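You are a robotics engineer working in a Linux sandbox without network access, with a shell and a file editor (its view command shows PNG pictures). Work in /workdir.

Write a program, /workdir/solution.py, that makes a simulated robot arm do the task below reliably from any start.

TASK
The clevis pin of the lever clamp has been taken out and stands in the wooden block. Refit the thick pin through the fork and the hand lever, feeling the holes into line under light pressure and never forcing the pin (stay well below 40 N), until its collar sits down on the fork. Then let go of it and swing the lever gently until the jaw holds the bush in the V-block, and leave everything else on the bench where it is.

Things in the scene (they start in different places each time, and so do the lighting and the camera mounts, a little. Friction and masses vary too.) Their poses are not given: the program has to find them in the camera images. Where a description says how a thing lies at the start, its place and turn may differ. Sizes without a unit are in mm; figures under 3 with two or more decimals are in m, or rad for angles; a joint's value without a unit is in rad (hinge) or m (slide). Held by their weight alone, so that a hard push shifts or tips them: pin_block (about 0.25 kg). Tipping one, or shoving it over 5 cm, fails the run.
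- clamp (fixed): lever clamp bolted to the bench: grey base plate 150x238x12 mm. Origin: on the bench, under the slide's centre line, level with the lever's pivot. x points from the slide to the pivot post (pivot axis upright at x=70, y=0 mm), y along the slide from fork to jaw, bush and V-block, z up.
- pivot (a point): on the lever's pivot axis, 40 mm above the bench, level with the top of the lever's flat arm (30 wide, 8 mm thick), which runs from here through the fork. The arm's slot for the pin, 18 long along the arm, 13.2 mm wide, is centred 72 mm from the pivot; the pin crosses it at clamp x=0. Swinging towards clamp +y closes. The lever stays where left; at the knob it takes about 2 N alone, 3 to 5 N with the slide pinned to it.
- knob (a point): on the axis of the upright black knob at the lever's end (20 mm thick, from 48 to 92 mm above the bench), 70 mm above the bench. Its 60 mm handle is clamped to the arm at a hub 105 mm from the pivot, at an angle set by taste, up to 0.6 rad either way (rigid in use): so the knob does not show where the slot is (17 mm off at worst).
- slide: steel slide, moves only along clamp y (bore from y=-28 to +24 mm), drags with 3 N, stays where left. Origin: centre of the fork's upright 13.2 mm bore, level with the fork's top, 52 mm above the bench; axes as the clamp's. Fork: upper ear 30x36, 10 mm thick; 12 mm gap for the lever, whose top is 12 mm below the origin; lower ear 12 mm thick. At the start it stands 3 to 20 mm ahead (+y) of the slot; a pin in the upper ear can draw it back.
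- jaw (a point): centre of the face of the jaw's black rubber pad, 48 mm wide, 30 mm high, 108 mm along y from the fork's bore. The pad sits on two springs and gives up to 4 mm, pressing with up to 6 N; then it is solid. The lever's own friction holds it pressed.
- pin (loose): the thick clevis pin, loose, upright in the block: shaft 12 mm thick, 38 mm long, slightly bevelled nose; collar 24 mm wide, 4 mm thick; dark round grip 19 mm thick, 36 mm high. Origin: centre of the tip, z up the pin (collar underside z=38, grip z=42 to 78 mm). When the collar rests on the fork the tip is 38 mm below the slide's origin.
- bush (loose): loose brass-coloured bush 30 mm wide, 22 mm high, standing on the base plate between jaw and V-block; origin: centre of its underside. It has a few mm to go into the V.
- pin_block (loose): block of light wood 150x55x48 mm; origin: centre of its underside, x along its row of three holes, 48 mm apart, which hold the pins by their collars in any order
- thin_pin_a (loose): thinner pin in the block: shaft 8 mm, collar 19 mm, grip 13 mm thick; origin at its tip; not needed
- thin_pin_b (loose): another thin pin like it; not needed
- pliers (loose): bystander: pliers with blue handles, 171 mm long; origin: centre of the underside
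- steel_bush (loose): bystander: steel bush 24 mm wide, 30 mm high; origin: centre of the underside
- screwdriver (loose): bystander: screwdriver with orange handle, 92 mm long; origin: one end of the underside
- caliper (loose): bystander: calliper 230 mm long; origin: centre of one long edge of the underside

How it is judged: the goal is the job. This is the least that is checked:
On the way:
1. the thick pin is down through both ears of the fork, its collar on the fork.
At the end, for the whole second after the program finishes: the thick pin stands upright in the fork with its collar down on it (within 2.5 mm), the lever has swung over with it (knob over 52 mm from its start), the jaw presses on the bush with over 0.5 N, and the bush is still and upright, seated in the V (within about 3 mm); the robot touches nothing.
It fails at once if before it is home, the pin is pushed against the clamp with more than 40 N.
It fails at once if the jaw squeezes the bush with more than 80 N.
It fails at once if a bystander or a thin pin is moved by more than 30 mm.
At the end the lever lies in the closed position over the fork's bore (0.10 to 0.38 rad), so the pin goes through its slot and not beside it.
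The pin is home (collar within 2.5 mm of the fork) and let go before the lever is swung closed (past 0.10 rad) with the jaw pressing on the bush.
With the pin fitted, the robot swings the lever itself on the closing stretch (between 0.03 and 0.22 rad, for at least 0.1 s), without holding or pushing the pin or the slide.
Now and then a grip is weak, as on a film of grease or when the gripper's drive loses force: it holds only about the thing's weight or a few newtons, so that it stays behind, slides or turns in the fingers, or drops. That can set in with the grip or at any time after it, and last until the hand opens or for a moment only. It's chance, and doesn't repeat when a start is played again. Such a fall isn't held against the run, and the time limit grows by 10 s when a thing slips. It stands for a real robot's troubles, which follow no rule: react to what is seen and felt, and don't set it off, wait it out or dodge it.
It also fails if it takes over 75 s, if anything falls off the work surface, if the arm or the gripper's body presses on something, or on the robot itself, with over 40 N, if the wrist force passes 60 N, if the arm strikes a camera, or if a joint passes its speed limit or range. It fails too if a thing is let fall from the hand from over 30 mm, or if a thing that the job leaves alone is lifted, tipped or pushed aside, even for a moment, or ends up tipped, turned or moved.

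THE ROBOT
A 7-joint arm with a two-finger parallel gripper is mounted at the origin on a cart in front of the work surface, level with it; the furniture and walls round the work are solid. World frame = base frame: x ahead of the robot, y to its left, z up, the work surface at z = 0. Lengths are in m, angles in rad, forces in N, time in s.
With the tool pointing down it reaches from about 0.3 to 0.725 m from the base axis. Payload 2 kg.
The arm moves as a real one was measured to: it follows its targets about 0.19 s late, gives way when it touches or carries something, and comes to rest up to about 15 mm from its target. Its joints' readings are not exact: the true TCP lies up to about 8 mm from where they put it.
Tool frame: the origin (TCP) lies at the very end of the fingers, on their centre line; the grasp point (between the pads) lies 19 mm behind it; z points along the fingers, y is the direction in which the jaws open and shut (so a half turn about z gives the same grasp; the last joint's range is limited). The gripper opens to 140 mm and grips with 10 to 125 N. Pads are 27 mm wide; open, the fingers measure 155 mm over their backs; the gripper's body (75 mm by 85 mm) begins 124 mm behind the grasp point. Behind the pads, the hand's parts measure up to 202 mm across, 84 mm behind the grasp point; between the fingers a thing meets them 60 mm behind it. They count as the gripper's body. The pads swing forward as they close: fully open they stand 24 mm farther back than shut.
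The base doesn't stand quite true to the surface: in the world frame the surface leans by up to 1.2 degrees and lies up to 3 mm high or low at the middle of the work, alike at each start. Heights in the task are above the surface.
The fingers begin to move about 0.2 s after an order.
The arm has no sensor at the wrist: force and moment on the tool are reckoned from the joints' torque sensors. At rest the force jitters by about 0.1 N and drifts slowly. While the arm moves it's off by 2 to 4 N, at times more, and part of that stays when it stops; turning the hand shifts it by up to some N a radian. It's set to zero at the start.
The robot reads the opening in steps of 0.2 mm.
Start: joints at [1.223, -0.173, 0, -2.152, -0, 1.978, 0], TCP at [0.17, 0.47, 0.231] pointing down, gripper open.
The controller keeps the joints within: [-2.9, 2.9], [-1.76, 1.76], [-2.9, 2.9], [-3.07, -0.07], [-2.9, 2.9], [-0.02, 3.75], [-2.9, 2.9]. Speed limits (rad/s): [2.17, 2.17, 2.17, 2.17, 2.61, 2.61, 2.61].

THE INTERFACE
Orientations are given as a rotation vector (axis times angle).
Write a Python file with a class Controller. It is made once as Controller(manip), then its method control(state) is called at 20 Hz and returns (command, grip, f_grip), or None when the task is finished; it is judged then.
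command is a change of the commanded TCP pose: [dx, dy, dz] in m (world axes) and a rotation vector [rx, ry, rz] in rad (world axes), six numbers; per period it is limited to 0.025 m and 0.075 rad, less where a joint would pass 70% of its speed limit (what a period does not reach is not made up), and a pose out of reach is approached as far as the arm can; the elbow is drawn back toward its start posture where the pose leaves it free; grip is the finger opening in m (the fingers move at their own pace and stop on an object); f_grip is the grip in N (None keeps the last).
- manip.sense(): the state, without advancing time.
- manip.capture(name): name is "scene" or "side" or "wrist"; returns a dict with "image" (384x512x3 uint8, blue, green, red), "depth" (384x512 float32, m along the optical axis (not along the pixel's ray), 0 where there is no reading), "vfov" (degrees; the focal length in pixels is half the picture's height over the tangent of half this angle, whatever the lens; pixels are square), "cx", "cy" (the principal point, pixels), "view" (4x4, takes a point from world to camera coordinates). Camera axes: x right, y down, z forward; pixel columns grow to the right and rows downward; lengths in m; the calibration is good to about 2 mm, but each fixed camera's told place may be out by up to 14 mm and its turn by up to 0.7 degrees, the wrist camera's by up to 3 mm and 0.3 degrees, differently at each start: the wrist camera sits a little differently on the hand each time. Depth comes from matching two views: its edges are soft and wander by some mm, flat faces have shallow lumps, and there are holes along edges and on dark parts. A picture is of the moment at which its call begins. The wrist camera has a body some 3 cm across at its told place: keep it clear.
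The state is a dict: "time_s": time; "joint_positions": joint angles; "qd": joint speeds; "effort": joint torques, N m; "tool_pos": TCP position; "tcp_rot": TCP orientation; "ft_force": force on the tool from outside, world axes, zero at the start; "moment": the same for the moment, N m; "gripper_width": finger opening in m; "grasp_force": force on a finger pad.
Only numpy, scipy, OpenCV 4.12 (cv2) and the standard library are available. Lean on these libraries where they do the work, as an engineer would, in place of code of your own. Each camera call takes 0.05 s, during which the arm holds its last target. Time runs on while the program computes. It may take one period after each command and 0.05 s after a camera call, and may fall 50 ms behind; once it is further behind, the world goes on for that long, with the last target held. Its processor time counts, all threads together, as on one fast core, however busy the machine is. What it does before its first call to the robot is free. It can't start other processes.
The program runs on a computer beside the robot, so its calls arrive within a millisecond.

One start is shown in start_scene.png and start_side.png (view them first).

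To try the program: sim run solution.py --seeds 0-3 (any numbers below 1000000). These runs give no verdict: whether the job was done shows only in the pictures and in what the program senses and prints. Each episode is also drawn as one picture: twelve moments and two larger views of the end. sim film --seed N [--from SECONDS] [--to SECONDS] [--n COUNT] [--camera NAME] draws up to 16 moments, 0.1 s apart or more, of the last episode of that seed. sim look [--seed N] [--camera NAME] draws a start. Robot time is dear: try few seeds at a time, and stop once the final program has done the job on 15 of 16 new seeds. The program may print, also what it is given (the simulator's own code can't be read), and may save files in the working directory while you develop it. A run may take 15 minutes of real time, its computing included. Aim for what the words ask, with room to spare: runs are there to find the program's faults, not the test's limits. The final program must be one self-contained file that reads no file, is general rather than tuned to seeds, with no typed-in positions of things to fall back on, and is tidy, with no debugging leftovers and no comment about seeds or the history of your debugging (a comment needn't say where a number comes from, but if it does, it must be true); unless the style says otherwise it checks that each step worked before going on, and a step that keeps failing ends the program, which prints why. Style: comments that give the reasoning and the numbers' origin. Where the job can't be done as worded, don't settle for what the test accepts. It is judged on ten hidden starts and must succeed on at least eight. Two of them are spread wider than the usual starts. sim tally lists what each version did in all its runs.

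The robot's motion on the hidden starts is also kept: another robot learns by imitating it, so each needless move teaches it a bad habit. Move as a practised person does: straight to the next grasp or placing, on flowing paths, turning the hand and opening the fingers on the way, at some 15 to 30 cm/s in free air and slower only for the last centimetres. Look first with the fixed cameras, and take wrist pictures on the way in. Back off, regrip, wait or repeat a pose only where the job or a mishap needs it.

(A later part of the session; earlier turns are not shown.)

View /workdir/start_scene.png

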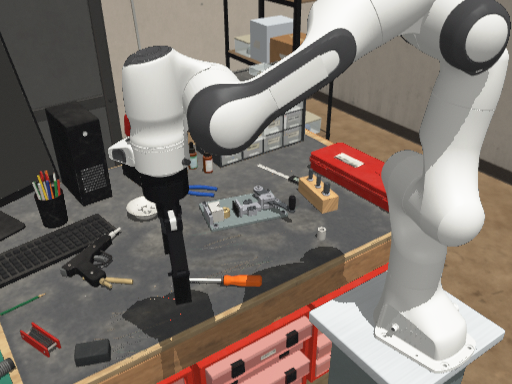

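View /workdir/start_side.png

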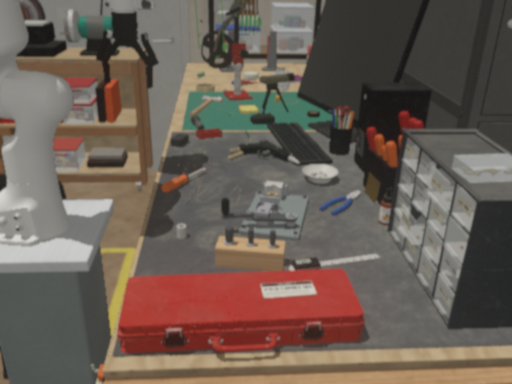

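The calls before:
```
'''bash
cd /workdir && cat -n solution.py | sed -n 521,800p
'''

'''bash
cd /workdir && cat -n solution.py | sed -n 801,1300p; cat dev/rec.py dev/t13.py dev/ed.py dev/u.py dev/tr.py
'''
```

```text
   521	        yield
   522	        fits.append(fit_outline(pic, outline, pic.standing(xy, 0, yaw), reach))
   523	    print("   ", np.array([f[1] for f in fits]))  #DBG
   524	    return max(fits, key=lambda fit: fit[1])
   525	
   526	
   527	def survey_clamp(pic, origin, yaw, reach=0.04, spread=0.3):
   528	    """Measure the clamp in a wrist picture. Generator; returns a Clamp, or None if not seen well.
   529	
   530	    Each part is found roughly by its heights, then exactly by its colour edges.
   531	    """
   532	    score, origin, yaw = yield from place_plan(CLAMP_PLAN, Picture.metal, [pic], origin, reach,
   533	                                               yaw + np.arange(-spread, spread, 0.05), 3 * MM)
   534	    plate, plate_score = yield from fit_turned(pic, PLATE_OUTLINE, origin, yaw + np.arange(-3, 4) * 0.016, 5 * MM)
   535	    origin, yaw = plate[:2, 3], bearing(plate[:3, 0])
   536	    axes = turn2(yaw)
   537	    xy, height = pic.around(origin, 0.14)
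   538	    xy, height = (xy[::2] - origin) @ axes, height[::2]
   539	
   540	    on_track = abs(xy[:, 0]) < 24 * MM
   541	    track = xy[on_track], height[on_track]
   542	    travel = min(np.arange(-29, 26) * MM, key=lambda s: plan_misfit(SLIDE_PLAN, track[0] - [0, s], track[1]))
   543	    yield
   544	    slide, slide_score = fit_outline(pic, FORK_OUTLINE, pic.standing(origin + axes @ [0, travel], FORK_TOP, yaw))
   545	    pivot, pivot_score = fit_outline(pic, PIVOT_OUTLINE, pic.standing(origin + axes @ [PIVOT_X, 0]))
   546	    yield
   547	
   548	    # The arm between fork and pivot, and the hub's screw beyond the fork, lie on the line through
   549	    # the slot; the knob does not.
   550	    spoke = [PIVOT_X, 0] - xy[(abs(height - (FORK_TOP - LEVER_DEPTH)) < 2.5 * MM) & (abs(xy[:, 0] - 37 * MM) < 12 * MM)
   551	                              & (abs(xy[:, 1]) < 40 * MM)]
   552	    if len(spoke) < 30:
   553	        return None
   554	    rough = bearing(spoke.mean(0))
   555	    lever, lever_score = yield from fit_turned(pic, LEVER_OUTLINE, pivot[:2, 3], yaw + rough + np.arange(-10, 7) * 0.012, 1 * MM)
   556	    hub = to_world(lever, np.array([-HUB_RADIUS, 0, 0]))
   557	    foot, height = pic.around(hub[:2], HANDLE_LENGTH + 15 * MM)
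   558	    top = foot[(abs(height - KNOB_TOP) < 5 * MM) & (abs(norm(foot - hub[:2]) - HANDLE_LENGTH) < 12 * MM)
   559	               & (norm(foot - pivot[:2, 3]) > HUB_RADIUS + 35 * MM)]
   560	    pivot, hub = to_local(slide, np.array([pivot[:3, 3], hub]))[:, :2]
   561	    print("survey %.2f %.2f %.2f %.2f %.2f" % (score, plate_score, slide_score, pivot_score, lever_score), origin, "yaw %.3f rough %.3f swing %.3f" % (yaw, -rough, -bearing(pivot - hub)), pivot, len(top))  #DBG
   562	    if (min(score, plate_score, slide_score, pivot_score, lever_score) < GOOD_OUTLINE
   563	            or len(top) < 25 or abs(pivot[0] - PIVOT_X) > 3 * MM):
   564	        return None
   565	    return Clamp(slide, pivot, -bearing(pivot - hub), to_local(slide, pic.above(np.median(top, 0), 0))[:2])
   566	
   567	
   568	def see_thick_pin(pic, block, row):
   569	    """Pick the thick pin out of the block's three holes. Generator; returns its pose or None."""
   570	    _, block, row = yield from place_plan(BLOCK_PLAN, Picture.wood, [pic], block, 0.04, row + np.arange(-0.42, 0.43, 0.07), 3 * MM)
   571	    best, lead = None, 0.05
   572	    for hole in (-1, 0, 1):
   573	        yield
   574	        pin = pic.standing(block + turn2(row) @ [hole * HOLE_PITCH, 0], BLOCK_TOP - SHAFT_LENGTH)
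   575	        thick, score = fit_outline(pic, grip_outline(pic, pin), pin, 5 * MM)
   576	        _, thin_score = fit_outline(pic, grip_outline(pic, pin, THIN_GRIP_RADIUS), pin, 5 * MM)
   577	        print("hole %.2f %.2f" % (score, thin_score), (thick - pin)[:2, 3])  #DBG
   578	        if score > GOOD_OUTLINE and score - thin_score > lead:
   579	            best, lead = thick, score - thin_score
   580	    return best
   581	
   582	
   583	# ------------------------------------------------------------------------------------- the arm
   584	
   585	# Modified Denavit-Hartenberg rows (a, d, twist in quarter turns) of the Franka arm; they
   586	# reproduce this robot's reported TCP pose from its joint angles.
   587	LINKS = [(0, 0.333, 0), (0, 0, -1), (0, 0.316, 1), (0.0825, 0, 1), (-0.0825, 0.384, -1), (0, 0, 1), (0.088, 0, 1)]
   588	FLANGE_LENGTH, TOOL_LENGTH = 0.107, 0.351  # from the last joint
   589	JOINT_LOW = np.array([-2.9, -1.76, -2.9, -3.07, -2.9, -0.02, -2.9])
   590	JOINT_HIGH = np.array([2.9, 1.76, 2.9, -0.07, 2.9, 3.75, 2.9])
   591	# Generous boxes in the tool frame (mm): fingers, their linkage, body and wrist, camera.
   592	HAND_BOXES = [((-15, -35, -45), (15, 35, 0)), ((-25, -85, -145), (25, 85, -45)),
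   593	              ((-60, -60, -400), (60, 60, -140)), ((-115, -45, -255), (-50, 35, -195))]
   594	# The arm hangs on its target by springs and dampers, at the joints and at the flange, and its
   595	# joints have dry friction. These values were fitted to logged free moves (residual 1 to 2 mm).
   596	JOINT_SPRING = np.array([56, 26, 76, 25, 15, 41, 6.3])
   597	JOINT_DAMPER = np.array([8.4, 6.5, 6.6, 6.4, 1.7, 4.1, 0.9])
   598	JOINT_FRICTION = np.array([1.25, 0.87, 1.17, 0.76, 0.34, 1.06, 0.14])
   599	FLANGE_SPRING, FLANGE_DAMPER = np.repeat([490, 4.0], 3), np.repeat([51, 0.6], 3)
   600	MASSES, ROTOR_INERTIA = (6.2, 4.5, 3.1), 0.04  # lumped at elbow, wrist and flange
   601	DELAY = 0.11  # what is left of the arm's lag once the target leads as the model says
   602	
   603	
   604	def link_poses(joints):
   605	    poses = [np.eye(4)]
   606	    for (a, d, sin), q in zip(LINKS, joints):
   607	        cos, c, s = 1 - abs(sin), np.cos(q), np.sin(q)
   608	        poses.append(poses[-1] @ [[c, -s, 0, a], [s * cos, c * cos, -sin, -d * sin], [s * sin, c * sin, cos, d * cos], [0, 0, 0, 1]])
   609	    return np.array(poses[1:])
   610	
   611	
   612	def arm_model(joints):
   613	    """The TCP's pose and Jacobian, and the joint-space inertia, damping and stiffness."""
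   614	    links = link_poses(joints)
   615	    axes, origins = links[:, :3, 2], links[:, :3, 3]
   616	    tcp = shifted(links[6], TOOL_LENGTH * axes[6])
   617	
   618	    def jacobian(point, count=7):
   619	        return np.c_[np.cross(axes, point - origins), axes].T * (np.arange(7) < count)
   620	
   621	    flange = jacobian(origins[6] + FLANGE_LENGTH * axes[6])
   622	    lumps = jacobian(origins[3], 3), jacobian(origins[4], 4), flange
   623	    inertia = ROTOR_INERTIA * np.eye(7) + sum(m * j[:3].T @ j[:3] for m, j in zip(MASSES, lumps))
   624	    damper = np.diag(JOINT_DAMPER) + flange.T * FLANGE_DAMPER @ flange
   625	    spring = np.diag(JOINT_SPRING) + flange.T * FLANGE_SPRING @ flange
   626	    return tcp, jacobian(tcp[:3, 3]), inertia, damper, spring
   627	
   628	
   629	def within_reach(joints, goal):
   630	    """Whether the arm can move straight to goal and stay 0.2 rad inside its joint limits."""
   631	    for _ in range(30):
   632	        tcp, jacobian, *_ = arm_model(joints)
   633	        way = gap(goal, tcp)
   634	        if norm(way) < 1 * MM:
   635	            return True
   636	        joints = joints + np.linalg.pinv(jacobian) @ way / max(1, norm(way[:3]) / 0.04, norm(way[3:]) / 0.2)
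   637	        if np.any(joints < JOINT_LOW + 0.2) or np.any(joints > JOINT_HIGH - 0.2):
   638	            return False
   639	    return False
   640	
   641	
   642	def hand_is_clear(hand, obstacles):
   643	    """Whether the hand, opened to OPEN, is clear of a point cloud (but for a few stray points)."""
   644	    p = to_local(hand, obstacles) / MM
   645	    return sum(np.sum(np.all((p > low) & (p < high), 1)) for low, high in HAND_BOXES) < 4
   646	
   647	
   648	def progress(t, duration):
   649	    """Share of a stroke done after time t: cosine ramps of up to 0.7 s round a steady speed."""
   650	    ramp = min(0.7, duration / 2)
   651	
   652	    def run_up(s):
   653	        return s - ramp / 2 if s > ramp else max(0.0, s - ramp / np.pi * np.sin(np.pi * s / ramp)) / 2
   654	
   655	    return 1.0 if t >= duration else (run_up(t) - run_up(t - duration + ramp)) / (duration - ramp)
   656	
   657	
   658	class Arm:
   659	    """Plans smooth motion and makes the soft arm follow it to about a millimetre.
   660	
   661	    The plan is a sum of strokes that may overlap, so a new goal bends the path without a stop,
   662	    plus a velocity, `glide`, for motion steered from period to period.
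   663	    """
   664	
   665	    GLIDE_TIME = 0.08  # changes of glide are smoothed over this
   666	
   667	    def __init__(self, state):
   668	        self.time, self.strokes = state["time_s"], []
   669	        self.glide, self.gliding, self.bias = np.zeros(6), np.zeros(6), np.zeros(6)
   670	        self.settling = np.ones(3)  # world axes whose error is integrated away; off where it would wind up on contact
   671	        self.force = np.zeros(3)
   672	        self.skew = np.zeros(6)  # takes the reported hand pose to the true one: see correct_tilt
   673	        self.update(state)
   674	        self.goal = self.sent = self.expected = self.pose
   675	
   676	    def update(self, state):
   677	        self.dt, self.time = min(state["time_s"] - self.time, 0.15), state["time_s"]
   678	        self.reported = shifted(np.eye(4), np.r_[state["tool_pos"], state["tcp_rot"]])
   679	        self.pose = shifted(self.reported, self.skew)
   680	        self.position, self.joints, self.joint_speed = self.pose[:3, 3], state["joint_positions"], state["qd"]
   681	        self.force = (self.force + state["ft_force"]) / 2
   682	
   683	    def correct_tilt(self, seen_up, true_up):
   684	        """Offsets in the joint readings tilt the hand's frame by some 0.02 rad against the
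   685	        directions in which it really travels; that would be a millimetre over the pin's length."""
   686	        self.skew = np.r_[0, 0, 0, np.cross(seen_up, true_up)]
   687	        self.pose, self.goal, self.sent = (shifted(pose, self.skew) for pose in (self.pose, self.goal, self.sent))
   688	
   689	    def left(self, ahead=0.0):
   690	        """What the strokes still have to cover."""
   691	        return sum((way * (1 - progress(self.time + ahead - t, span)) for t, span, way in self.strokes), np.zeros(6))
   692	
   693	    def speed(self, ahead=0.0):
   694	        return (self.left(ahead - 0.05) - self.left(ahead + 0.05)) / 0.1 + self.gliding
   695	
   696	    def time_left(self):
   697	        return max([t + span - self.time for t, span, _ in self.strokes], default=-1.0)
   698	
   699	    def go(self, goal, speed=0.28, least=0.4):
   700	        """Add the stroke that ends the motion at goal."""
   701	        self.glide = np.zeros(6)
   702	        goal = shifted(goal, -self.gliding * self.GLIDE_TIME)
   703	        way = gap(goal, shifted(self.goal, -self.left())) - self.left()
   704	        cruise = max(norm(way[:3]) / speed, norm(way[3:]) / 0.8)
   705	        # The square root keeps the peak acceleration of short strokes below 1 m/s^2.
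   706	        self.strokes.append((self.time, max(least, cruise + min(cruise, 0.7), 2.6 * np.sqrt(norm(way[:3]))), way))
   707	        self.goal = goal
   708	
   709	    def halt(self):
   710	        self.gliding, self.glide = self.speed(), np.zeros(6)
   711	        self.goal, self.strokes = shifted(self.goal, -self.left()), []
   712	
   713	    def relax(self):
   714	        """Stop pressing: take the present pose as the goal."""
   715	        self.gliding, self.glide, self.goal, self.strokes = np.zeros(6), np.zeros(6), self.pose, []
   716	
   717	    def command(self):
   718	        """The next change of the target. The gains were tuned on the fitted model."""
   719	        self.strokes = [stroke for stroke in self.strokes if self.time < stroke[0] + stroke[1] + 2 * DELAY]
   720	        self.gliding = self.gliding + (self.glide - self.gliding) * self.dt / (self.dt + self.GLIDE_TIME)
   721	        self.goal = shifted(self.goal, self.gliding * self.dt)
   722	        self.expected = shifted(self.goal, -self.left(-DELAY) - DELAY * self.gliding)
   723	        _, jacobian, inertia, damper, spring = arm_model(self.joints)
   724	        inverse, moving = np.linalg.pinv(jacobian), jacobian @ self.joint_speed
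   725	        error = capped(gap(self.expected, self.pose), 10 * MM, 0.03)
   726	        speed_error = capped(self.speed(-DELAY) - moving, 0.05, 0.2)
   727	        acceleration = (2 * self.left() - self.left(-0.05) - self.left(0.05)) / 0.05 ** 2
   728	        # Only 80 % of the friction is made up for, so that this term alone never moves a joint.
   729	        wanted = self.joint_speed + inverse @ (self.speed() + 4 * error - moving)
   730	        torque = (inertia @ inverse @ acceleration + 1.1 * damper @ inverse @ self.speed()
   731	                  + 0.8 * JOINT_FRICTION * np.tanh(wanted / 0.025))
   732	        rate = np.r_[3.4 * self.settling, 2, 2, 2] * capped(error, 5 * MM, 0.015)
   733	        self.bias = capped(self.bias + rate * self.dt, 20 * MM, 0.06)
   734	        lead = jacobian @ np.linalg.solve(spring, torque) + self.bias + 0.9 * error + 0.07 * speed_error
   735	        # Kept inside the robot's own limits, so that `sent` stays equal to its target.
   736	        step = capped(gap(shifted(self.goal, lead - self.left()), self.sent), 0.022, 0.065)
   737	        self.sent = shifted(self.sent, step)
   738	        return step
   739	
   740	
   741	# ------------------------------------------------------------------------------------- the job
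   742	
   743	def spiral(t):
   744	    """A search of about one turn a second, its turns closer than the holes' 1.2 mm of play."""
   745	    return (1 + t) * MM * heading(6 * t)[:2]
   746	
   747	
   748	class Controller:
   749	    ATTEMPTS = 5
   750	
   751	    def __init__(self, manip):
   752	        self.manip, self.state = manip, manip.sense()
   753	        self.arm = Arm(self.state)
   754	        self.opening, self.squeeze = WIDE_OPEN, PIN_GRIP
   755	        self.clamp = None
   756	        self.yaw = 0.0              # of the hand, from taking the pin to taking the knob
   757	        self.stood = None           # the pin's pose where it last stood by itself
   758	        self.held = None            # the pin's pose in the hand frame while it is gripped
   759	        self.no_load = np.zeros(3)  # the force reading just before contact
   760	        self.fixed_views, self.first_views = [], []  # the bench before anything was moved
   761	        self.steps = self.job()
   762	
   763	    def control(self, state):
   764	        self.state = state
   765	        self.arm.update(state)
   766	        try:
   767	            next(self.steps)
   768	        except StopIteration:
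   769	            return None
   770	        except Failure as why:
   771	            print("Stopped:", why)
   772	            return None
   773	        return self.arm.command(), self.opening, self.squeeze
   774	
   775	    def job(self):
   776	        yield from self.find_the_work()
   777	        for attempt in range(self.ATTEMPTS):
   778	            try:
   779	                if attempt:
   780	                    yield from self.recover()
   781	                yield from self.grasp()
   782	                yield from self.fit_pin()
   783	                yield from self.let_go_of_pin()
   784	                break
   785	            except Mishap as why:
   786	                print(f"At {self.arm.time:.1f} s: {why}")
   787	        else:
   788	            raise Failure(f"the pin is not fitted after {self.ATTEMPTS} attempts")
   789	        yield from self.close_lever()
   790	
   791	    # Small helpers.
   792	
   793	    def look(self, shot=None):
   794	        shot, arm = shot or self.manip.capture("wrist"), self.arm
   795	        return Picture({**shot, "view": shot["view"] @ arm.reported @ np.linalg.inv(arm.pose)}, arm.pose)
   796	
   797	    def think(self, work):
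   798	        """Run a vision generator in slices short enough to keep the arm moving meanwhile."""
   799	        try:
   800	            while True:
```

```text
   801	                yield
   802	                end = time.process_time() + 0.03
   803	                while time.process_time() < end:
   804	                    next(work)
   805	        except StopIteration as done:
   806	            return done.value
   807	
   808	    def until(self, condition, patience=6.0):
   809	        """Carry on until condition() holds, and say whether it did. Notices a lost pin."""
   810	        end = self.arm.time + patience
   811	        while not condition():
   812	            if self.arm.time > end:
   813	                return False
   814	            yield
   815	            if self.held is not None and self.state["gripper_width"] < LEAST_WIDTH:
   816	                self.held = None
   817	                raise Mishap("the pin has left the fingers")
   818	        return True
   819	
   820	    def nearly_there(self, seconds=0.0):
   821	        yield from self.until(lambda: self.arm.time_left() <= seconds)
   822	
   823	    def open_hand(self):
   824	        self.held, self.opening = None, OPEN
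   825	        self.arm.relax()
   826	        yield from self.until(lambda: self.state["gripper_width"] > 35 * MM, 1.5)
   827	        self.arm.settling = np.ones(3)
   828	
   829	    def close_hand(self, force, tolerance):
   830	        """Close on arrival, and say whether something as thick as the pin's grip or the knob is held."""
   831	        arm = self.arm
   832	        # The fingers take 0.2 s to start, so they are ordered as the arm is arriving.
   833	        yield from self.until(lambda: arm.time_left() < 0.05 and norm((arm.position - arm.goal[:3, 3])[:2]) < tolerance, 2.5)
   834	        self.opening, self.squeeze = 0.0, force
   835	        yield from self.until(lambda: self.state["grasp_force"] > force / 3 or self.state["gripper_width"] < 5 * MM, 1.5)
   836	        return LEAST_WIDTH < self.state["gripper_width"] < 26 * MM
   837	
   838	    def hand_down(self, point, up):
   839	        return frame(point, -up, heading(self.yaw))
   840	
   841	    def holding_pin_at(self, tip, up, yaw=None):
   842	        """The hand pose that holds the pin upright with its tip at this point."""
   843	        return frame(tip, up, heading(self.yaw if yaw is None else yaw)) @ np.linalg.inv(self.held)
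   844	
   845	    def tip(self, site=None, hand=None):
   846	        """The held pin's tip in a site's frame (the slide's by default), for the actual or a given hand pose."""
   847	        pin = (self.arm.pose if hand is None else hand) @ self.held
   848	        return to_local(self.clamp.slide if site is None else site, pin[:3, 3])
   849	
   850	    def in_fork(self, tip):
   851	        """Whether a tip (in the slide's frame) is down in the fork, wherever that has been drawn to."""
   852	        return abs(tip[0]) < 5 * MM and -30 * MM < tip[1] < 8 * MM and -42 * MM < tip[2] < -3 * MM
   853	
   854	    def check_grip(self, pic):
   855	        """Follow the pin if it has moved in the fingers, and return how far its tip went."""
   856	        held = see_held_pin(pic, self.held)
   857	        if held is None:
   858	            raise Mishap("the pin is not to be seen in the fingers")
   859	        moved = norm((held - self.held)[:3, 3])
   860	        if moved > 0.7 * MM:  # less is noise
   861	            print("%.2f MOVED" % self.arm.time, held[:3, 3] / MM, held[0, 2])  #DBG
   862	            self.held = held
   863	        return moved
   864	
   865	    # Finding clamp and pin, on the way to the block.
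   866	
   867	    def find_the_work(self):
   868	        arm = self.arm
   869	        fixed = self.fixed_views = [Picture(self.manip.capture(name)) for name in ("scene", "side")]
   870	        centre, reach = np.array([0.51, 0.0]), np.array([0.22, 0.45])  # all that the arm reaches ahead of it
   871	        clamp_score, origin, yaw = yield from self.think(place_plan(
   872	            CLAMP_PLAN, Picture.metal, fixed, centre, reach, np.arange(-np.pi, np.pi, 0.13), 8 * MM))
   873	        block_score, block, row = yield from self.think(place_plan(
   874	            BLOCK_PLAN, Picture.wood, fixed, centre, reach, np.arange(-np.pi / 2, np.pi / 2, 0.13), 8 * MM))
   875	        print("coarse", clamp_score, origin, yaw, block_score, block, row)  #DBG
   876	        if min(clamp_score, block_score) < 0.05:
   877	            raise Failure("the fixed cameras do not show the clamp and the pin block")
   878	        self.set_yaw(yaw, origin)
   879	        hover = np.mean([pic.above(block, KNOB_TOP + 45 * MM) for pic in fixed], 0)
   880	        up = unit(fixed[0].up + fixed[1].up)
   881	        way = unit(block - arm.position[:2])
   882	        arm.go(self.hand_down(hover, up))
   883	
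   884	        # The clamp is measured in passing, through the wide-open fingers.
   885	        yield from self.until(lambda: (origin - arm.position[:2]) @ way < 0.01 or arm.time_left() < 0.5)
   886	        shot = self.manip.capture("wrist")
   887	        arm.correct_tilt(self.look(shot).up, up)
   888	        self.first_views.append(self.look(shot))
   889	        self.clamp = yield from self.think(survey_clamp(self.first_views[-1], origin, yaw))
   890	        if self.clamp is None:
   891	            yield from self.survey_from_above(fixed[0].above(origin, 0), up, yaw)
   892	        print("clamp", self.clamp.slide[:3, 3], self.clamp.slot, self.clamp.knob, arm.skew[3:])  #DBG
   893	        # With the camera's side of the hand towards the knob, the open fingers can later slide
   894	        # straight from pin to knob, and the pin is drawn back mostly along the stiff jaw axis.
   895	        self.set_yaw(bearing(self.clamp.point(self.clamp.slot) - self.clamp.point(self.clamp.knob)), origin)
   896	        arm.go(self.hand_down(hover, up), least=0.8)
   897	
   898	        for distance in (0.09, 0.04, 0.005):
   899	            yield from self.until(lambda: norm((arm.position - hover)[:2]) < distance, 3.0)
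   900	            self.first_views.append(self.look())
   901	            self.stood = yield from self.think(see_thick_pin(self.first_views[-1], block, row))
   902	            if self.stood is not None:
   903	                return
   904	        raise Failure("no thick pin is to be seen in the block")
   905	
   906	    def set_yaw(self, yaw, place):
   907	        """Of the two like grasps, take the first unless the last joint would come near its limit."""
   908	        self.yaw = yaw if abs(wrap(yaw - bearing(place))) < 2.0 else yaw + np.pi
   909	
   910	    def survey_from_above(self, place, up, yaw):
   911	        self.arm.halt()
   912	        for height, spread in ((LOOK_LEVEL, 0.3), (LOOK_LEVEL + 0.05, 0.6)):
   913	            self.arm.go(self.hand_down(place + height * up, up))
   914	            yield from self.nearly_there()
   915	            self.first_views.append(self.look())
   916	            self.clamp = yield from self.think(survey_clamp(self.first_views[-1], place[:2], yaw, 0.06, spread))
   917	            if self.clamp is not None:
   918	                return
   919	        raise Failure("the clamp's pivot, hub and knob cannot be made out")
   920	
   921	    # Taking the pin and fitting it.
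   922	
   923	    def grasp(self):
   924	        """Take the standing pin by its grip, from above."""
   925	        arm, pin, up = self.arm, self.stood, self.stood[:3, 2]
   926	        self.opening = OPEN
   927	        if norm(to_local(pin, arm.position)[:2]) > 8 * MM or to_local(pin, arm.position)[2] > PIN_LENGTH + 25 * MM:
   928	            arm.go(self.hand_down(pin[:3, 3] + (PIN_LENGTH + 22 * MM) * up, up), least=0.7)
   929	            yield from self.nearly_there(0.35)
   930	            arm.go(self.hand_down(pin[:3, 3] + GRASP_LEVEL * up, up), least=0.95)
   931	            yield from self.until(lambda: to_local(pin, arm.position)[2] < PIN_LENGTH + 17 * MM, 1.5)
   932	        pic = self.look()
   933	        pin = see_standing_pin(pic, pin)
   934	        if pin is None:
   935	            raise Mishap("the pin is not where it was seen")
   936	        self.stood = pin
   937	        # Well centred, the closing fingers shove neither pin nor block.
   938	        off_centre = jaw_centre(pic, self.state["gripper_width"]) * arm.goal[:3, 1]
   939	        print("pin", pin[:3, 3], pic.height_of(pin[:3, 3]), off_centre)  #DBG
   940	        arm.go(self.hand_down(pin[:3, 3] + GRASP_LEVEL * pic.up - off_centre, pic.up))
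   941	        yield from self.take(pin)
   942	
   943	    def take(self, pin):
   944	        if not (yield from self.close_hand(PIN_GRIP, 1.5 * MM)):
   945	            raise Mishap("the fingers did not close on the thick pin")
   946	        self.held = see_held_pin(self.look(), between_pads(self.arm.pose, pin))
   947	        if self.held is None:
   948	            raise Mishap("the pin is not to be seen in the fingers")
   949	        print("%.2f held" % self.arm.time, self.held[:3, 3] / MM, self.held[0, 2], to_local(self.arm.pose, pin[:3, 3]) / MM)  #DBG
   950	
   951	    def fit_pin(self):
   952	        clamp, entered = self.clamp, False
   953	        if self.in_fork(self.tip()):  # gripped anew: go on from there, unless it is beside the lever
   954	            clamp.move_slide(self.tip()[1])
   955	            entered = self.tip()[2] > -LEVER_DEPTH - 3 * MM or abs(clamp.slot[1]) < 8 * MM
   956	        if entered:
   957	            self.no_load = self.arm.force.copy()
   958	            self.arm.go(self.holding_pin_at(to_world(clamp.slide, self.tip()), clamp.up))
   959	        for _ in range(2):
   960	            if not entered:
   961	                yield from self.carry_to_fork()
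   962	                entered = yield from self.enter_upper_ear()
   963	        if not entered:
   964	            raise Mishap("the pin does not find the fork's bore")
   965	        yield from self.feel_for_slot()
   966	        yield from self.seat_pin()
   967	
   968	    def carry_to_fork(self):
   969	        arm, clamp = self.arm, self.clamp
   970	        start = self.tip()[2]
   971	        arm.settling = np.ones(3)
   972	        arm.go(shifted(arm.pose, (CARRY_LEVEL - FORK_TOP - start) * clamp.up), least=1.0)
   973	        # A weak grip shows in the first centimetre, while the pin can still be put back.
   974	        yield from self.until(lambda: self.tip()[2] > start + 6 * MM, 2.0)
   975	        if self.check_grip(self.look()) > 2.5 * MM:
   976	            raise Mishap("the pin slips as it is lifted")
   977	        # The sweep to the fork starts so gently that the shaft is out of its hole before it tells.
   978	        yield from self.until(lambda: self.tip()[2] > min(start + 28 * MM, 20 * MM), 2.0)
   979	        arm.go(self.holding_pin_at(clamp.point([0, 0], CARRY_LEVEL - FORK_TOP - 5 * MM), clamp.up))
   980	        # Three looks on the way in, each correcting less: the joint readings drift a little as
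   981	        # the arm moves, and the pin hides ever more of the fork.
   982	        yield from self.until(lambda: norm(self.tip()[:2]) < 50 * MM and self.tip()[2] > 44 * MM)
   983	        self.see_bore(6 * MM)
   984	        arm.go(self.holding_pin_at(clamp.point([0, 0], 13 * MM), clamp.up), least=0.95)
   985	        yield from self.until(lambda: self.tip()[2] < 40 * MM and arm.time_left() < 0.75)
   986	        self.see_bore(2.5 * MM)
   987	        arm.go(self.holding_pin_at(clamp.point([0, 0], 13 * MM), clamp.up))
   988	        yield from self.until(lambda: arm.time_left() < 0.25 and norm(self.tip()[:2]) < 3 * MM, 2.5)
   989	        self.see_bore(1.6 * MM)
   990	
   991	    def see_bore(self, reach):
   992	        pic, clamp = self.look(), self.clamp
   993	        self.check_grip(pic)
   994	        # Less than 10 mm of the grip left between the pads, or a bad lean, will not bear the fitting.
   995	        if self.held[2, 3] > PIN_LENGTH - 10 * MM or lean(self.held) > 0.25:
   996	            raise Mishap("the pin has slipped too far in the fingers")
   997	        guess = frame(pic.above(pic.foot_of(clamp.slide[:3, 3]), FORK_TOP), pic.up, clamp.slide[:3, 0])
   998	        found, score = fit_outline(pic, FORK_OUTLINE, guess, reach, overhang=9 * MM)
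   999	        print("%.2f bore %.2f" % (self.arm.time, score), found[:3, 3] / MM, self.tip() / MM)  #DBG
  1000	        clamp.slide = found if score > GOOD_OUTLINE else guess
  1001	
  1002	    def feel(self, aim, force, arrived, patience, floor=None, stop_on_stall=False, site=None):
  1003	        """Steer the tip to aim(t) while pressing down with a set force, though not below `floor`.
  1004	
  1005	        Where aim gives None, the hand gives way sideways to whatever guides the pin.
  1006	        Returns whether arrived(tip) came true, before a stall or the end of patience.
  1007	        """
  1008	        arm, start = self.arm, self.arm.time
  1009	        axes = (self.clamp.slide if site is None else site)[:3, :3]
  1010	        depths, next_look = deque(maxlen=6), arm.time + 0.5
  1011	
  1012	        def step():
  1013	            nonlocal next_look
  1014	            # The tip's place is reckoned from the hand's, so make sure of the grip now and then,
  1015	            # and before believing in success.
  1016	            if arm.time > next_look or (arm.time > start and arrived(self.tip(site))):
  1017	                next_look = arm.time + 0.6
  1018	                self.check_grip(self.look())
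  1019	                if self.in_fork(self.tip()) and norm(np.cross((arm.pose @ self.held)[:3, 2], axes[:, 2])) > 0.08:
  1020	                    raise Mishap("the pin has tilted in the fork")
  1021	            tip, planned, target = self.tip(site), self.tip(site, arm.goal), aim(arm.time - start)
  1022	            in_the_air = tip[2] > 4 * MM and tip[2] - self.tip(site, arm.expected)[2] < 2 * MM
  1023	            if in_the_air:  # the reading's offset depends on how the arm moves: tare on the way
  1024	                self.no_load += 0.25 * (arm.force - self.no_load)
  1025	            load = (arm.force - self.no_load) @ axes[:, 2]
  1026	            arm.settling = np.array([target is not None] * 2 + [in_the_air], float)
  1027	            sideways = 6 * ((tip[:2] if target is None else target) - planned[:2])
  1028	            # 3 mm/s per newton: about 2 cm/s in free air, and stable against the arm's ~1 N/mm.
  1029	            down = 3 * MM * (force - load)
  1030	            if floor is not None:
  1031	                down = min(down, 6 * (planned[2] - floor))
  1032	            arm.glide = capped(np.r_[axes @ np.r_[sideways, -down], 0, 0, 0], 0.035, 1)
  1033	            depths.append(to_local(self.clamp.slide, arm.position)[2])
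  1034	            stalled = len(depths) == depths.maxlen and depths[0] - depths[-1] < 0.4 * MM and load > 0.6 * force
  1035	            return arrived(tip) or (stop_on_stall and stalled)
  1036	
  1037	        yield from self.until(step, patience)
  1038	        print("%.2f feel" % arm.time, self.tip(site) / MM, arm.force - self.no_load, arrived(self.tip(site)))  #DBG
< truncated lines 239-305 >
...       solid = (yield from self.close_hand(KNOB_GRIP, 3 * MM)) and (yield from self.swing_lever())
  1106	            yield from self.open_hand()
  1107	            arm.go(shifted(arm.goal, 45 * MM * clamp.up), speed=0.2)
  1108	            yield from self.nearly_there(-DELAY)
  1109	            pic = self.look()
  1110	            clamp.see_lever(pic)
  1111	            if solid and clamp.swing > 0.1 and clamp.looks_closed(pic):
  1112	                return
  1113	            print(f"At {arm.time:.1f} s: the jaw does not hold the bush")
  1114	        raise Failure("the lever does not close")
  1115	
  1116	    def swing_lever(self):
  1117	        """Swing the knob round the pivot until the jaw is felt to be solid; say whether it was."""
  1118	        arm, clamp = self.arm, self.clamp
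  1119	        pivot, start, swings = clamp.point(clamp.pivot), arm.time, deque(maxlen=4)
  1120	        arm.settling = np.zeros(3)
  1121	        self.no_load = arm.force.copy()
  1122	
  1123	        def solid():
  1124	            swings.append(clamp.knob_swing(arm.position))
  1125	            if swings[-1] < 0.06:  # tare on the running friction; the jaw cannot be pressing yet
  1126	                self.no_load += 0.25 * (arm.force - self.no_load)
  1127	            # 10 cm/s at the knob, slowing to 3 before the jaw arrives. The hand turns with the
  1128	            # lever, so the knob does not twist between the pads.
  1129	            rate = np.interp(swings[-1], [0, 0.1], [0.6, 0.19]) * min(1, (arm.time - start) / 0.3)
  1130	            arm.glide = rate * np.r_[np.cross(arm.goal[:3, 3] - pivot, clamp.up), -clamp.up]
  1131	            push = (self.no_load - arm.force) @ unit(np.cross(arm.position - pivot, clamp.up))
  1132	            if swings[-1] > .2: print("%.3f/%.1f" % (swings[-1], push), end=" ")  #DBG
  1133	            # The lever gears up 2.3 to 1, so the pad's 6 N is under 3 N here; 7 N with the knob
  1134	            # all but still is the solid jaw. 13 N, or as much lag as some 20 N makes, ends the
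  1135	            # swing in any case, with the jaw far below its 80 N.
  1136	            return ((push > 7 and swings[-1] - swings[0] < 0.008) or push > 13
  1137	                    or clamp.knob_swing(arm.expected[:3, 3]) - swings[-1] > 0.11)
  1138	
  1139	        felt = yield from self.until(solid, 5.0)
  1140	        knob = to_local(clamp.slide, arm.position)[:2]
  1141	        clamp.swing, clamp.knob = swings[-1], knob
  1142	        return felt
  1143	
  1144	    # After a mishap.
  1145	
  1146	    def recover(self):
  1147	        """End with the pin standing somewhere (self.stood) and the open hand over it."""
  1148	        arm, clamp = self.arm, self.clamp
  1149	        arm.halt()
  1150	        yield from self.until(lambda: norm(arm.gliding[:3]) < 0.005, 1.0)
  1151	        if self.held is not None:
  1152	            self.held = see_held_pin(self.look(), self.held)
  1153	        if self.held is not None and not self.in_fork(self.tip()):
  1154	            tip = self.tip(self.stood)
  1155	            if norm(tip[:2]) > 4 * MM or tip[2] > SHAFT_LENGTH + 10 * MM:
  1156	                yield from self.stand_on_bench()
  1157	            elif tip[2] > 3 * MM:
  1158	                yield from self.lower_onto(self.stood)
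  1159	        in_fork = clamp.point([0, to_local(clamp.slide, arm.position)[1].clip(-25 * MM, 0)], -SHAFT_LENGTH)
  1160	        yield from self.open_hand()
  1161	        # Mostly it still stands between or just under the fingers.
  1162	        places = [self.stood, frame(in_fork, clamp.up, heading(0))]
  1163	        if self.see_pin_at(self.look(), [p for p in places if norm(to_local(p, arm.position)[:2]) < 8 * MM]):
  1164	            return
  1165	        lost_at = arm.position
  1166	        for centre in (lost_at, (lost_at + clamp.point([0, 0])) / 2 + [0.07, 0, 0], self.stood[:3, 3] - [0.05, 0, 0]):
  1167	            pic = yield from self.look_from_above(centre)
  1168	            if self.see_pin_at(pic, places):
  1169	                return
  1170	            pin = yield from self.think(see_lying_pin(pic, self.first_views))
  1171	            if pin is not None:
  1172	                yield from self.pick_up_lying(pic, pin)
  1173	                yield from self.stand_on_bench()
  1174	                yield from self.open_hand()
  1175	                if self.see_pin_at((yield from self.look_from_above(self.stood[:3, 3])), [self.stood]):
  1176	                    return
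  1177	                raise Mishap("the pin has toppled")
  1178	        raise Failure("the dropped pin cannot be found")
  1179	
  1180	    def see_pin_at(self, pic, places):
  1181	        for place in places:
  1182	            pin = see_standing_pin(pic, place)
  1183	            if pin is not None:
  1184	                self.stood = pin
  1185	                self.clamp.see_lever(pic)
  1186	                return True
  1187	        return False
  1188	
  1189	    def at_look_level(self, point):
  1190	        return point + (LOOK_LEVEL - self.first_views[0].height_of(point)) * self.clamp.up
  1191	
  1192	    def rise(self):
  1193	        """Back out along the fingers if they are low, then go up; returns as soon as it is safe to go on."""
  1194	        arm = self.arm
  1195	        arm.settling = np.ones(3)
  1196	        if self.first_views[0].height_of(arm.position) < LOOK_LEVEL - 0.03:
  1197	            if self.held is None:
  1198	                arm.go(shifted(arm.pose, -45 * MM * arm.pose[:3, 2]))
  1199	                yield from self.nearly_there(0.25)
  1200	            arm.go(frame(self.at_look_level(arm.goal[:3, 3]), arm.goal[:3, 2], arm.goal[:3, 0]))
  1201	            yield from self.nearly_there(0.3)
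  1202	
  1203	    def look_from_above(self, point):
  1204	        yield from self.rise()
  1205	        self.opening = WIDE_OPEN
  1206	        self.arm.go(self.hand_down(self.at_look_level(point), self.clamp.up))
  1207	        yield from self.until(lambda: self.arm.time_left() < 0 and self.state["gripper_width"] > 0.13)
  1208	        return self.look()
  1209	
  1210	    def first_possible(self, hands, obstacles, what):
  1211	        """The first hand pose that is clear and within reach. Generator."""
  1212	        # The fixed cameras add the tall furniture, which a leaning wrist could meet.
  1213	        obstacles = np.vstack([obstacles, *(pic.raised(0.11) for pic in self.fixed_views)])
  1214	        for hand in hands:
  1215	            yield
  1216	            if hand_is_clear(hand, obstacles) and within_reach(self.arm.joints, hand):
  1217	                return hand
  1218	        raise Failure(f"there is no room to {what}")
  1219	
  1220	    def pick_up_lying(self, pic, pin):
  1221	        """Grip a fallen pin with the hand leaning over its grip end, so that it can be stood up
  1222	        by leaning the hand the other way."""
  1223	        arm, axis = self.arm, pin[:3, 2]
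  1224	        across = unit(np.cross(axis, pic.up))
  1225	
  1226	        def grasp_pose(pin, slant, side):
  1227	            """The hand at `slant` to the pin, its pads' lowest corner 7 mm below the pin's axis."""
  1228	            z = Rotation.from_rotvec(slant * across).apply(-axis)
  1229	            depth = (7 * MM - 13.5 * MM * abs(np.cos(slant))) / np.sin(slant)
  1230	            return frame(to_world(pin, np.array([0, 0, GRIP_MIDDLE - 5 * MM])) + depth * z, z, np.cross(side * across, z))
  1231	
  1232	        obstacles = pic.raised(4 * MM, 2)
  1233	        options = [(slant, side) for slant in (0.85, 1.05, 1.2) for side in (1, -1)]
  1234	        hands = [grasp_pose(pin, *option) for option in options]
  1235	        hands.sort(key=lambda hand: norm(gap(hand, arm.pose)[3:]) > 2.0)
  1236	        hand = yield from self.think(self.first_possible(hands, obstacles[pin_distance(pin, obstacles) > 7 * MM], "grip the fallen pin"))
  1237	        grasp = np.linalg.inv(pin) @ hand
  1238	        before = shifted(hand, -60 * MM * hand[:3, 2])
  1239	        arm.go(frame(self.at_look_level(before[:3, 3]), hand[:3, 2], hand[:3, 0]))
  1240	        self.opening = OPEN
  1241	        yield from self.nearly_there(0.4)
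  1242	        arm.go(before)
  1243	        yield from self.nearly_there(0.1)
  1244	        # Seen again from the leaning hand, in which the joint readings err differently.
  1245	        pic = self.look()
  1246	        points = pic.points[pic.valid & (pic.height > 4 * MM)]
  1247	        points = points[pin_distance(pin, points) < 10 * MM]
  1248	        pin, count = fit_pin(points, pin, [0, 1])
  1249	        print("lying again", count, grip_pixels(pic, pin), gap(pin @ grasp, hand))  #DBG
  1250	        if count < 0.8 * grip_pixels(pic, pin):
  1251	            raise Mishap("the fallen pin has rolled away")
  1252	        arm.go(shifted(hand, (pin @ grasp - hand)[:3, 3] - jaw_centre(pic, OPEN) * hand[:3, 1]), speed=0.1)
  1253	        yield from self.take(pin)
  1254	
  1255	    def stand_on_bench(self):
  1256	        """Stand the held pin on its flat nose at the nearest free spot, to grip it anew from above."""
  1257	        arm, view = self.arm, self.first_views[0]
  1258	        yield from self.rise()
  1259	        self.check_grip(self.look())
  1260	        things = np.vstack([pic.raised(5 * MM) for pic in self.first_views])
  1261	        seen = np.vstack([pic.raised(-3 * MM, 6) for pic in self.first_views])
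  1262	        spots = arm.position[:2] + np.mgrid[-8:9, -8:9].reshape(2, -1).T * 0.02
  1263	        room, unseen = (KDTree(cloud[:, :2]).query(spots)[0] for cloud in (things, seen))
  1264	        spots = spots[(room > 45 * MM) & (unseen < 8 * MM) & (abs(norm(spots) - 0.52) < 0.12)]
  1265	        hands = [self.holding_pin_at(view.above(spot, 0), view.up, self.yaw + turn)
  1266	                 for spot in spots for turn in np.arange(8) * np.pi / 4]
  1267	        # Least moving first; every turn must also be made good before the pin is gripped again.
  1268	        upright = self.hand_down(arm.position, view.up)
  1269	        hands.sort(key=lambda hand: norm(gap(hand, arm.pose) * np.repeat([10, 1], 3)) + norm(gap(hand, upright)[3:]))
  1270	        hand = yield from self.think(self.first_possible(hands, things, "stand the pin"))
  1271	        site = hand @ self.held
  1272	        arm.go(shifted(hand, CARRY_LEVEL * view.up))
  1273	        yield from self.nearly_there(0.4)
  1274	        arm.go(shifted(hand, 40 * MM * view.up))
  1275	        yield from self.nearly_there(0.3)
  1276	        pic = self.look()
  1277	        self.check_grip(pic)
  1278	        self.stood = frame(pic.above(site[:2, 3], 0), pic.up, site[:3, 0])
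  1279	        arm.go(self.holding_pin_at(self.stood[:3, 3] + 15 * MM * pic.up, pic.up, bearing(site[:3, 0])), least=0.6)
  1280	        yield from self.nearly_there(0.2)
  1281	        yield from self.lower_onto(self.stood)
  1282	
  1283	    def lower_onto(self, site):
  1284	        self.no_load = self.arm.force.copy()
  1285	        yield from self.feel(lambda t: np.zeros(2), 5.0, lambda tip: False, 4.0, stop_on_stall=True, site=site)
import os, sys, time, pickle, numpy as np
sys.path.insert(0,'/workdir'); sys.dont_write_bytecode=True
np.set_printoptions(precision=3,suppress=True,linewidth=200)
import solution
class Tap:
    def __init__(s,m,f): s.m,s.f=m,f; s.st=None
    def sense(s): return s.m.sense()
    def capture(s,n):
        c=s.m.capture(n); pickle.dump(('pic',n,s.st,c),s.f); return c
class Controller(solution.Controller):
    def __init__(s,m):
        name='/workdir/data/run_%d_%s.pkl'%(time.time()%1e6,os.urandom(2).hex()); print(name)
        s.f=open(name,'wb'); s.tap=Tap(m,s.f); super().__init__(s.tap)
    def control(s,st):
        s.tap.st=st; out=super().control(st); a=s.arm
        pickle.dump(('st',st,dict(goal=a.goal,sent=a.sent,exp=a.expected,bias=a.bias.copy(),where=s.tip() if s.held is not None else None,held=s.held)),s.f); s.f.flush()
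        return out
from u import *
import sys,time; sys.path.insert(0,'..')
from solution import *
from kin import pose
def run(g):
    try:
        while True: next(g)
    except StopIteration as e: return e.value
np.set_printoptions(precision=3)
for f in sorted(glob.glob('../data/run*')):
    S,P=load(f); fx=[Picture(p[2]) for p in P[:2]]
    _,o,y=run(place_plan(CLAMP_PLAN, Picture.metal, fx, np.array([.51,0]),np.array([.22,.45]), np.arange(-np.pi, np.pi, 0.13), 8 * MM))
    for n,st,c in P[2:4]:
        t=time.process_time(); cl=run(survey_clamp(Picture(c,pose(st['tool_pos'],st['tcp_rot'])),o,y)); print('   ->',cl and cl.slot*1e3,time.process_time()-t)
s=open('/workdir/solution.py').read()
def rep(a,b):
    global s
    assert s.count(a)==1,(s.count(a),a)
    s=s.replace(a,b)
def between(a,b,new):
    global s
    i=s.index(a); j=s.index(b,i) if b else len(s)
    s=s[:i]+new+s[j:]
def save(): open('/workdir/solution.py','w').write(s)
import numpy as np, cv2, pickle, glob
from scipy.spatial.transform import Rotation as R
np.set_printoptions(precision=4,suppress=True,linewidth=160)
def cloud(c):
    d=c['depth']; f=192/np.tan(np.radians(c['vfov'])/2)
    v,u=np.mgrid[:384,:512]
    P=np.stack([(u-c['cx'])/f*d,(v-c['cy'])/f*d,d],-1)
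    T=np.linalg.inv(c['view'])
    return P@T[:3,:3].T+T[:3,3], d>0
def ortho(c,x0=.25,x1=.85,y0=-.4,y1=.4,res=.001,sp=1,zmax=.12):
    P,ok=cloud(c); ok&=(P[...,2]<zmax)&(P[...,2]>-.03)
    p=P[ok]; col=c['image'][ok]; o=np.argsort(p[:,2]); p=p[o]; col=col[o]
    H,W=int((x1-x0)/res),int((y1-y0)/res)
    im=np.zeros((H,W,3),np.uint8); h=np.full((H,W),-1.,np.float32)
    r=((x1-p[:,0])/res).astype(int); cc=((y1-p[:,1])/res).astype(int)
    k=(r>=sp)&(r<H-sp)&(cc>=sp)&(cc<W-sp)
    for a in range(-sp,sp+1):
        for b in range(-sp,sp+1):
            m=k.copy(); m[k]=p[k,2]>h[r[k]+a,cc[k]+b]
            im[r[m]+a,cc[m]+b]=col[m]; h[r[m]+a,cc[m]+b]=p[m,2]
    hv=cv2.applyColorMap(np.clip((h+.01)/.11*255,0,255).astype(np.uint8),cv2.COLORMAP_TURBO); hv[h<-.5]=0
    return im,hv
def load(name=-1):
    if isinstance(name,int): name=sorted(glob.glob('/workdir/data/run_*'))[name]
    f=open(name,'rb'); S=[];P=[]
    while True:
        try: r=pickle.load(f)
        except Exception: break
        (S if r[0]=='st' else P).append(r[1:])
    return S,P
from u import *
import sys
S,P=load(int(sys.argv[1])); t0,t1=map(float,sys.argv[2:4]); k=int(sys.argv[4])
np.set_printoptions(precision=1,floatmode='fixed',sign=' ')
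f=lambda v:' '.join('%6.1f'%x for x in v)
for st,a in S[::k]:
    if t0<=st['time_s']<=t1:
        r=(R.from_matrix(a['exp'][:3,:3])*R.from_rotvec(st['tcp_rot']).inv()).as_rotvec()
        print('%5.2f'%st['time_s'],f(st['tool_pos']*1e3 if a['where'] is None else a['where']*1e3),'|e',f((a['exp'][:3,3]-st['tool_pos'])*1e3),'|r',' '.join('%3.0f'%x for x in r*1e3),'|s',f((a['sent'][:3,3]-st['tool_pos'])*1e3),'|F',f(st['ft_force']),'|%.1f %.0f'%(st['gripper_width']*1e3,st['grasp_force']))
```

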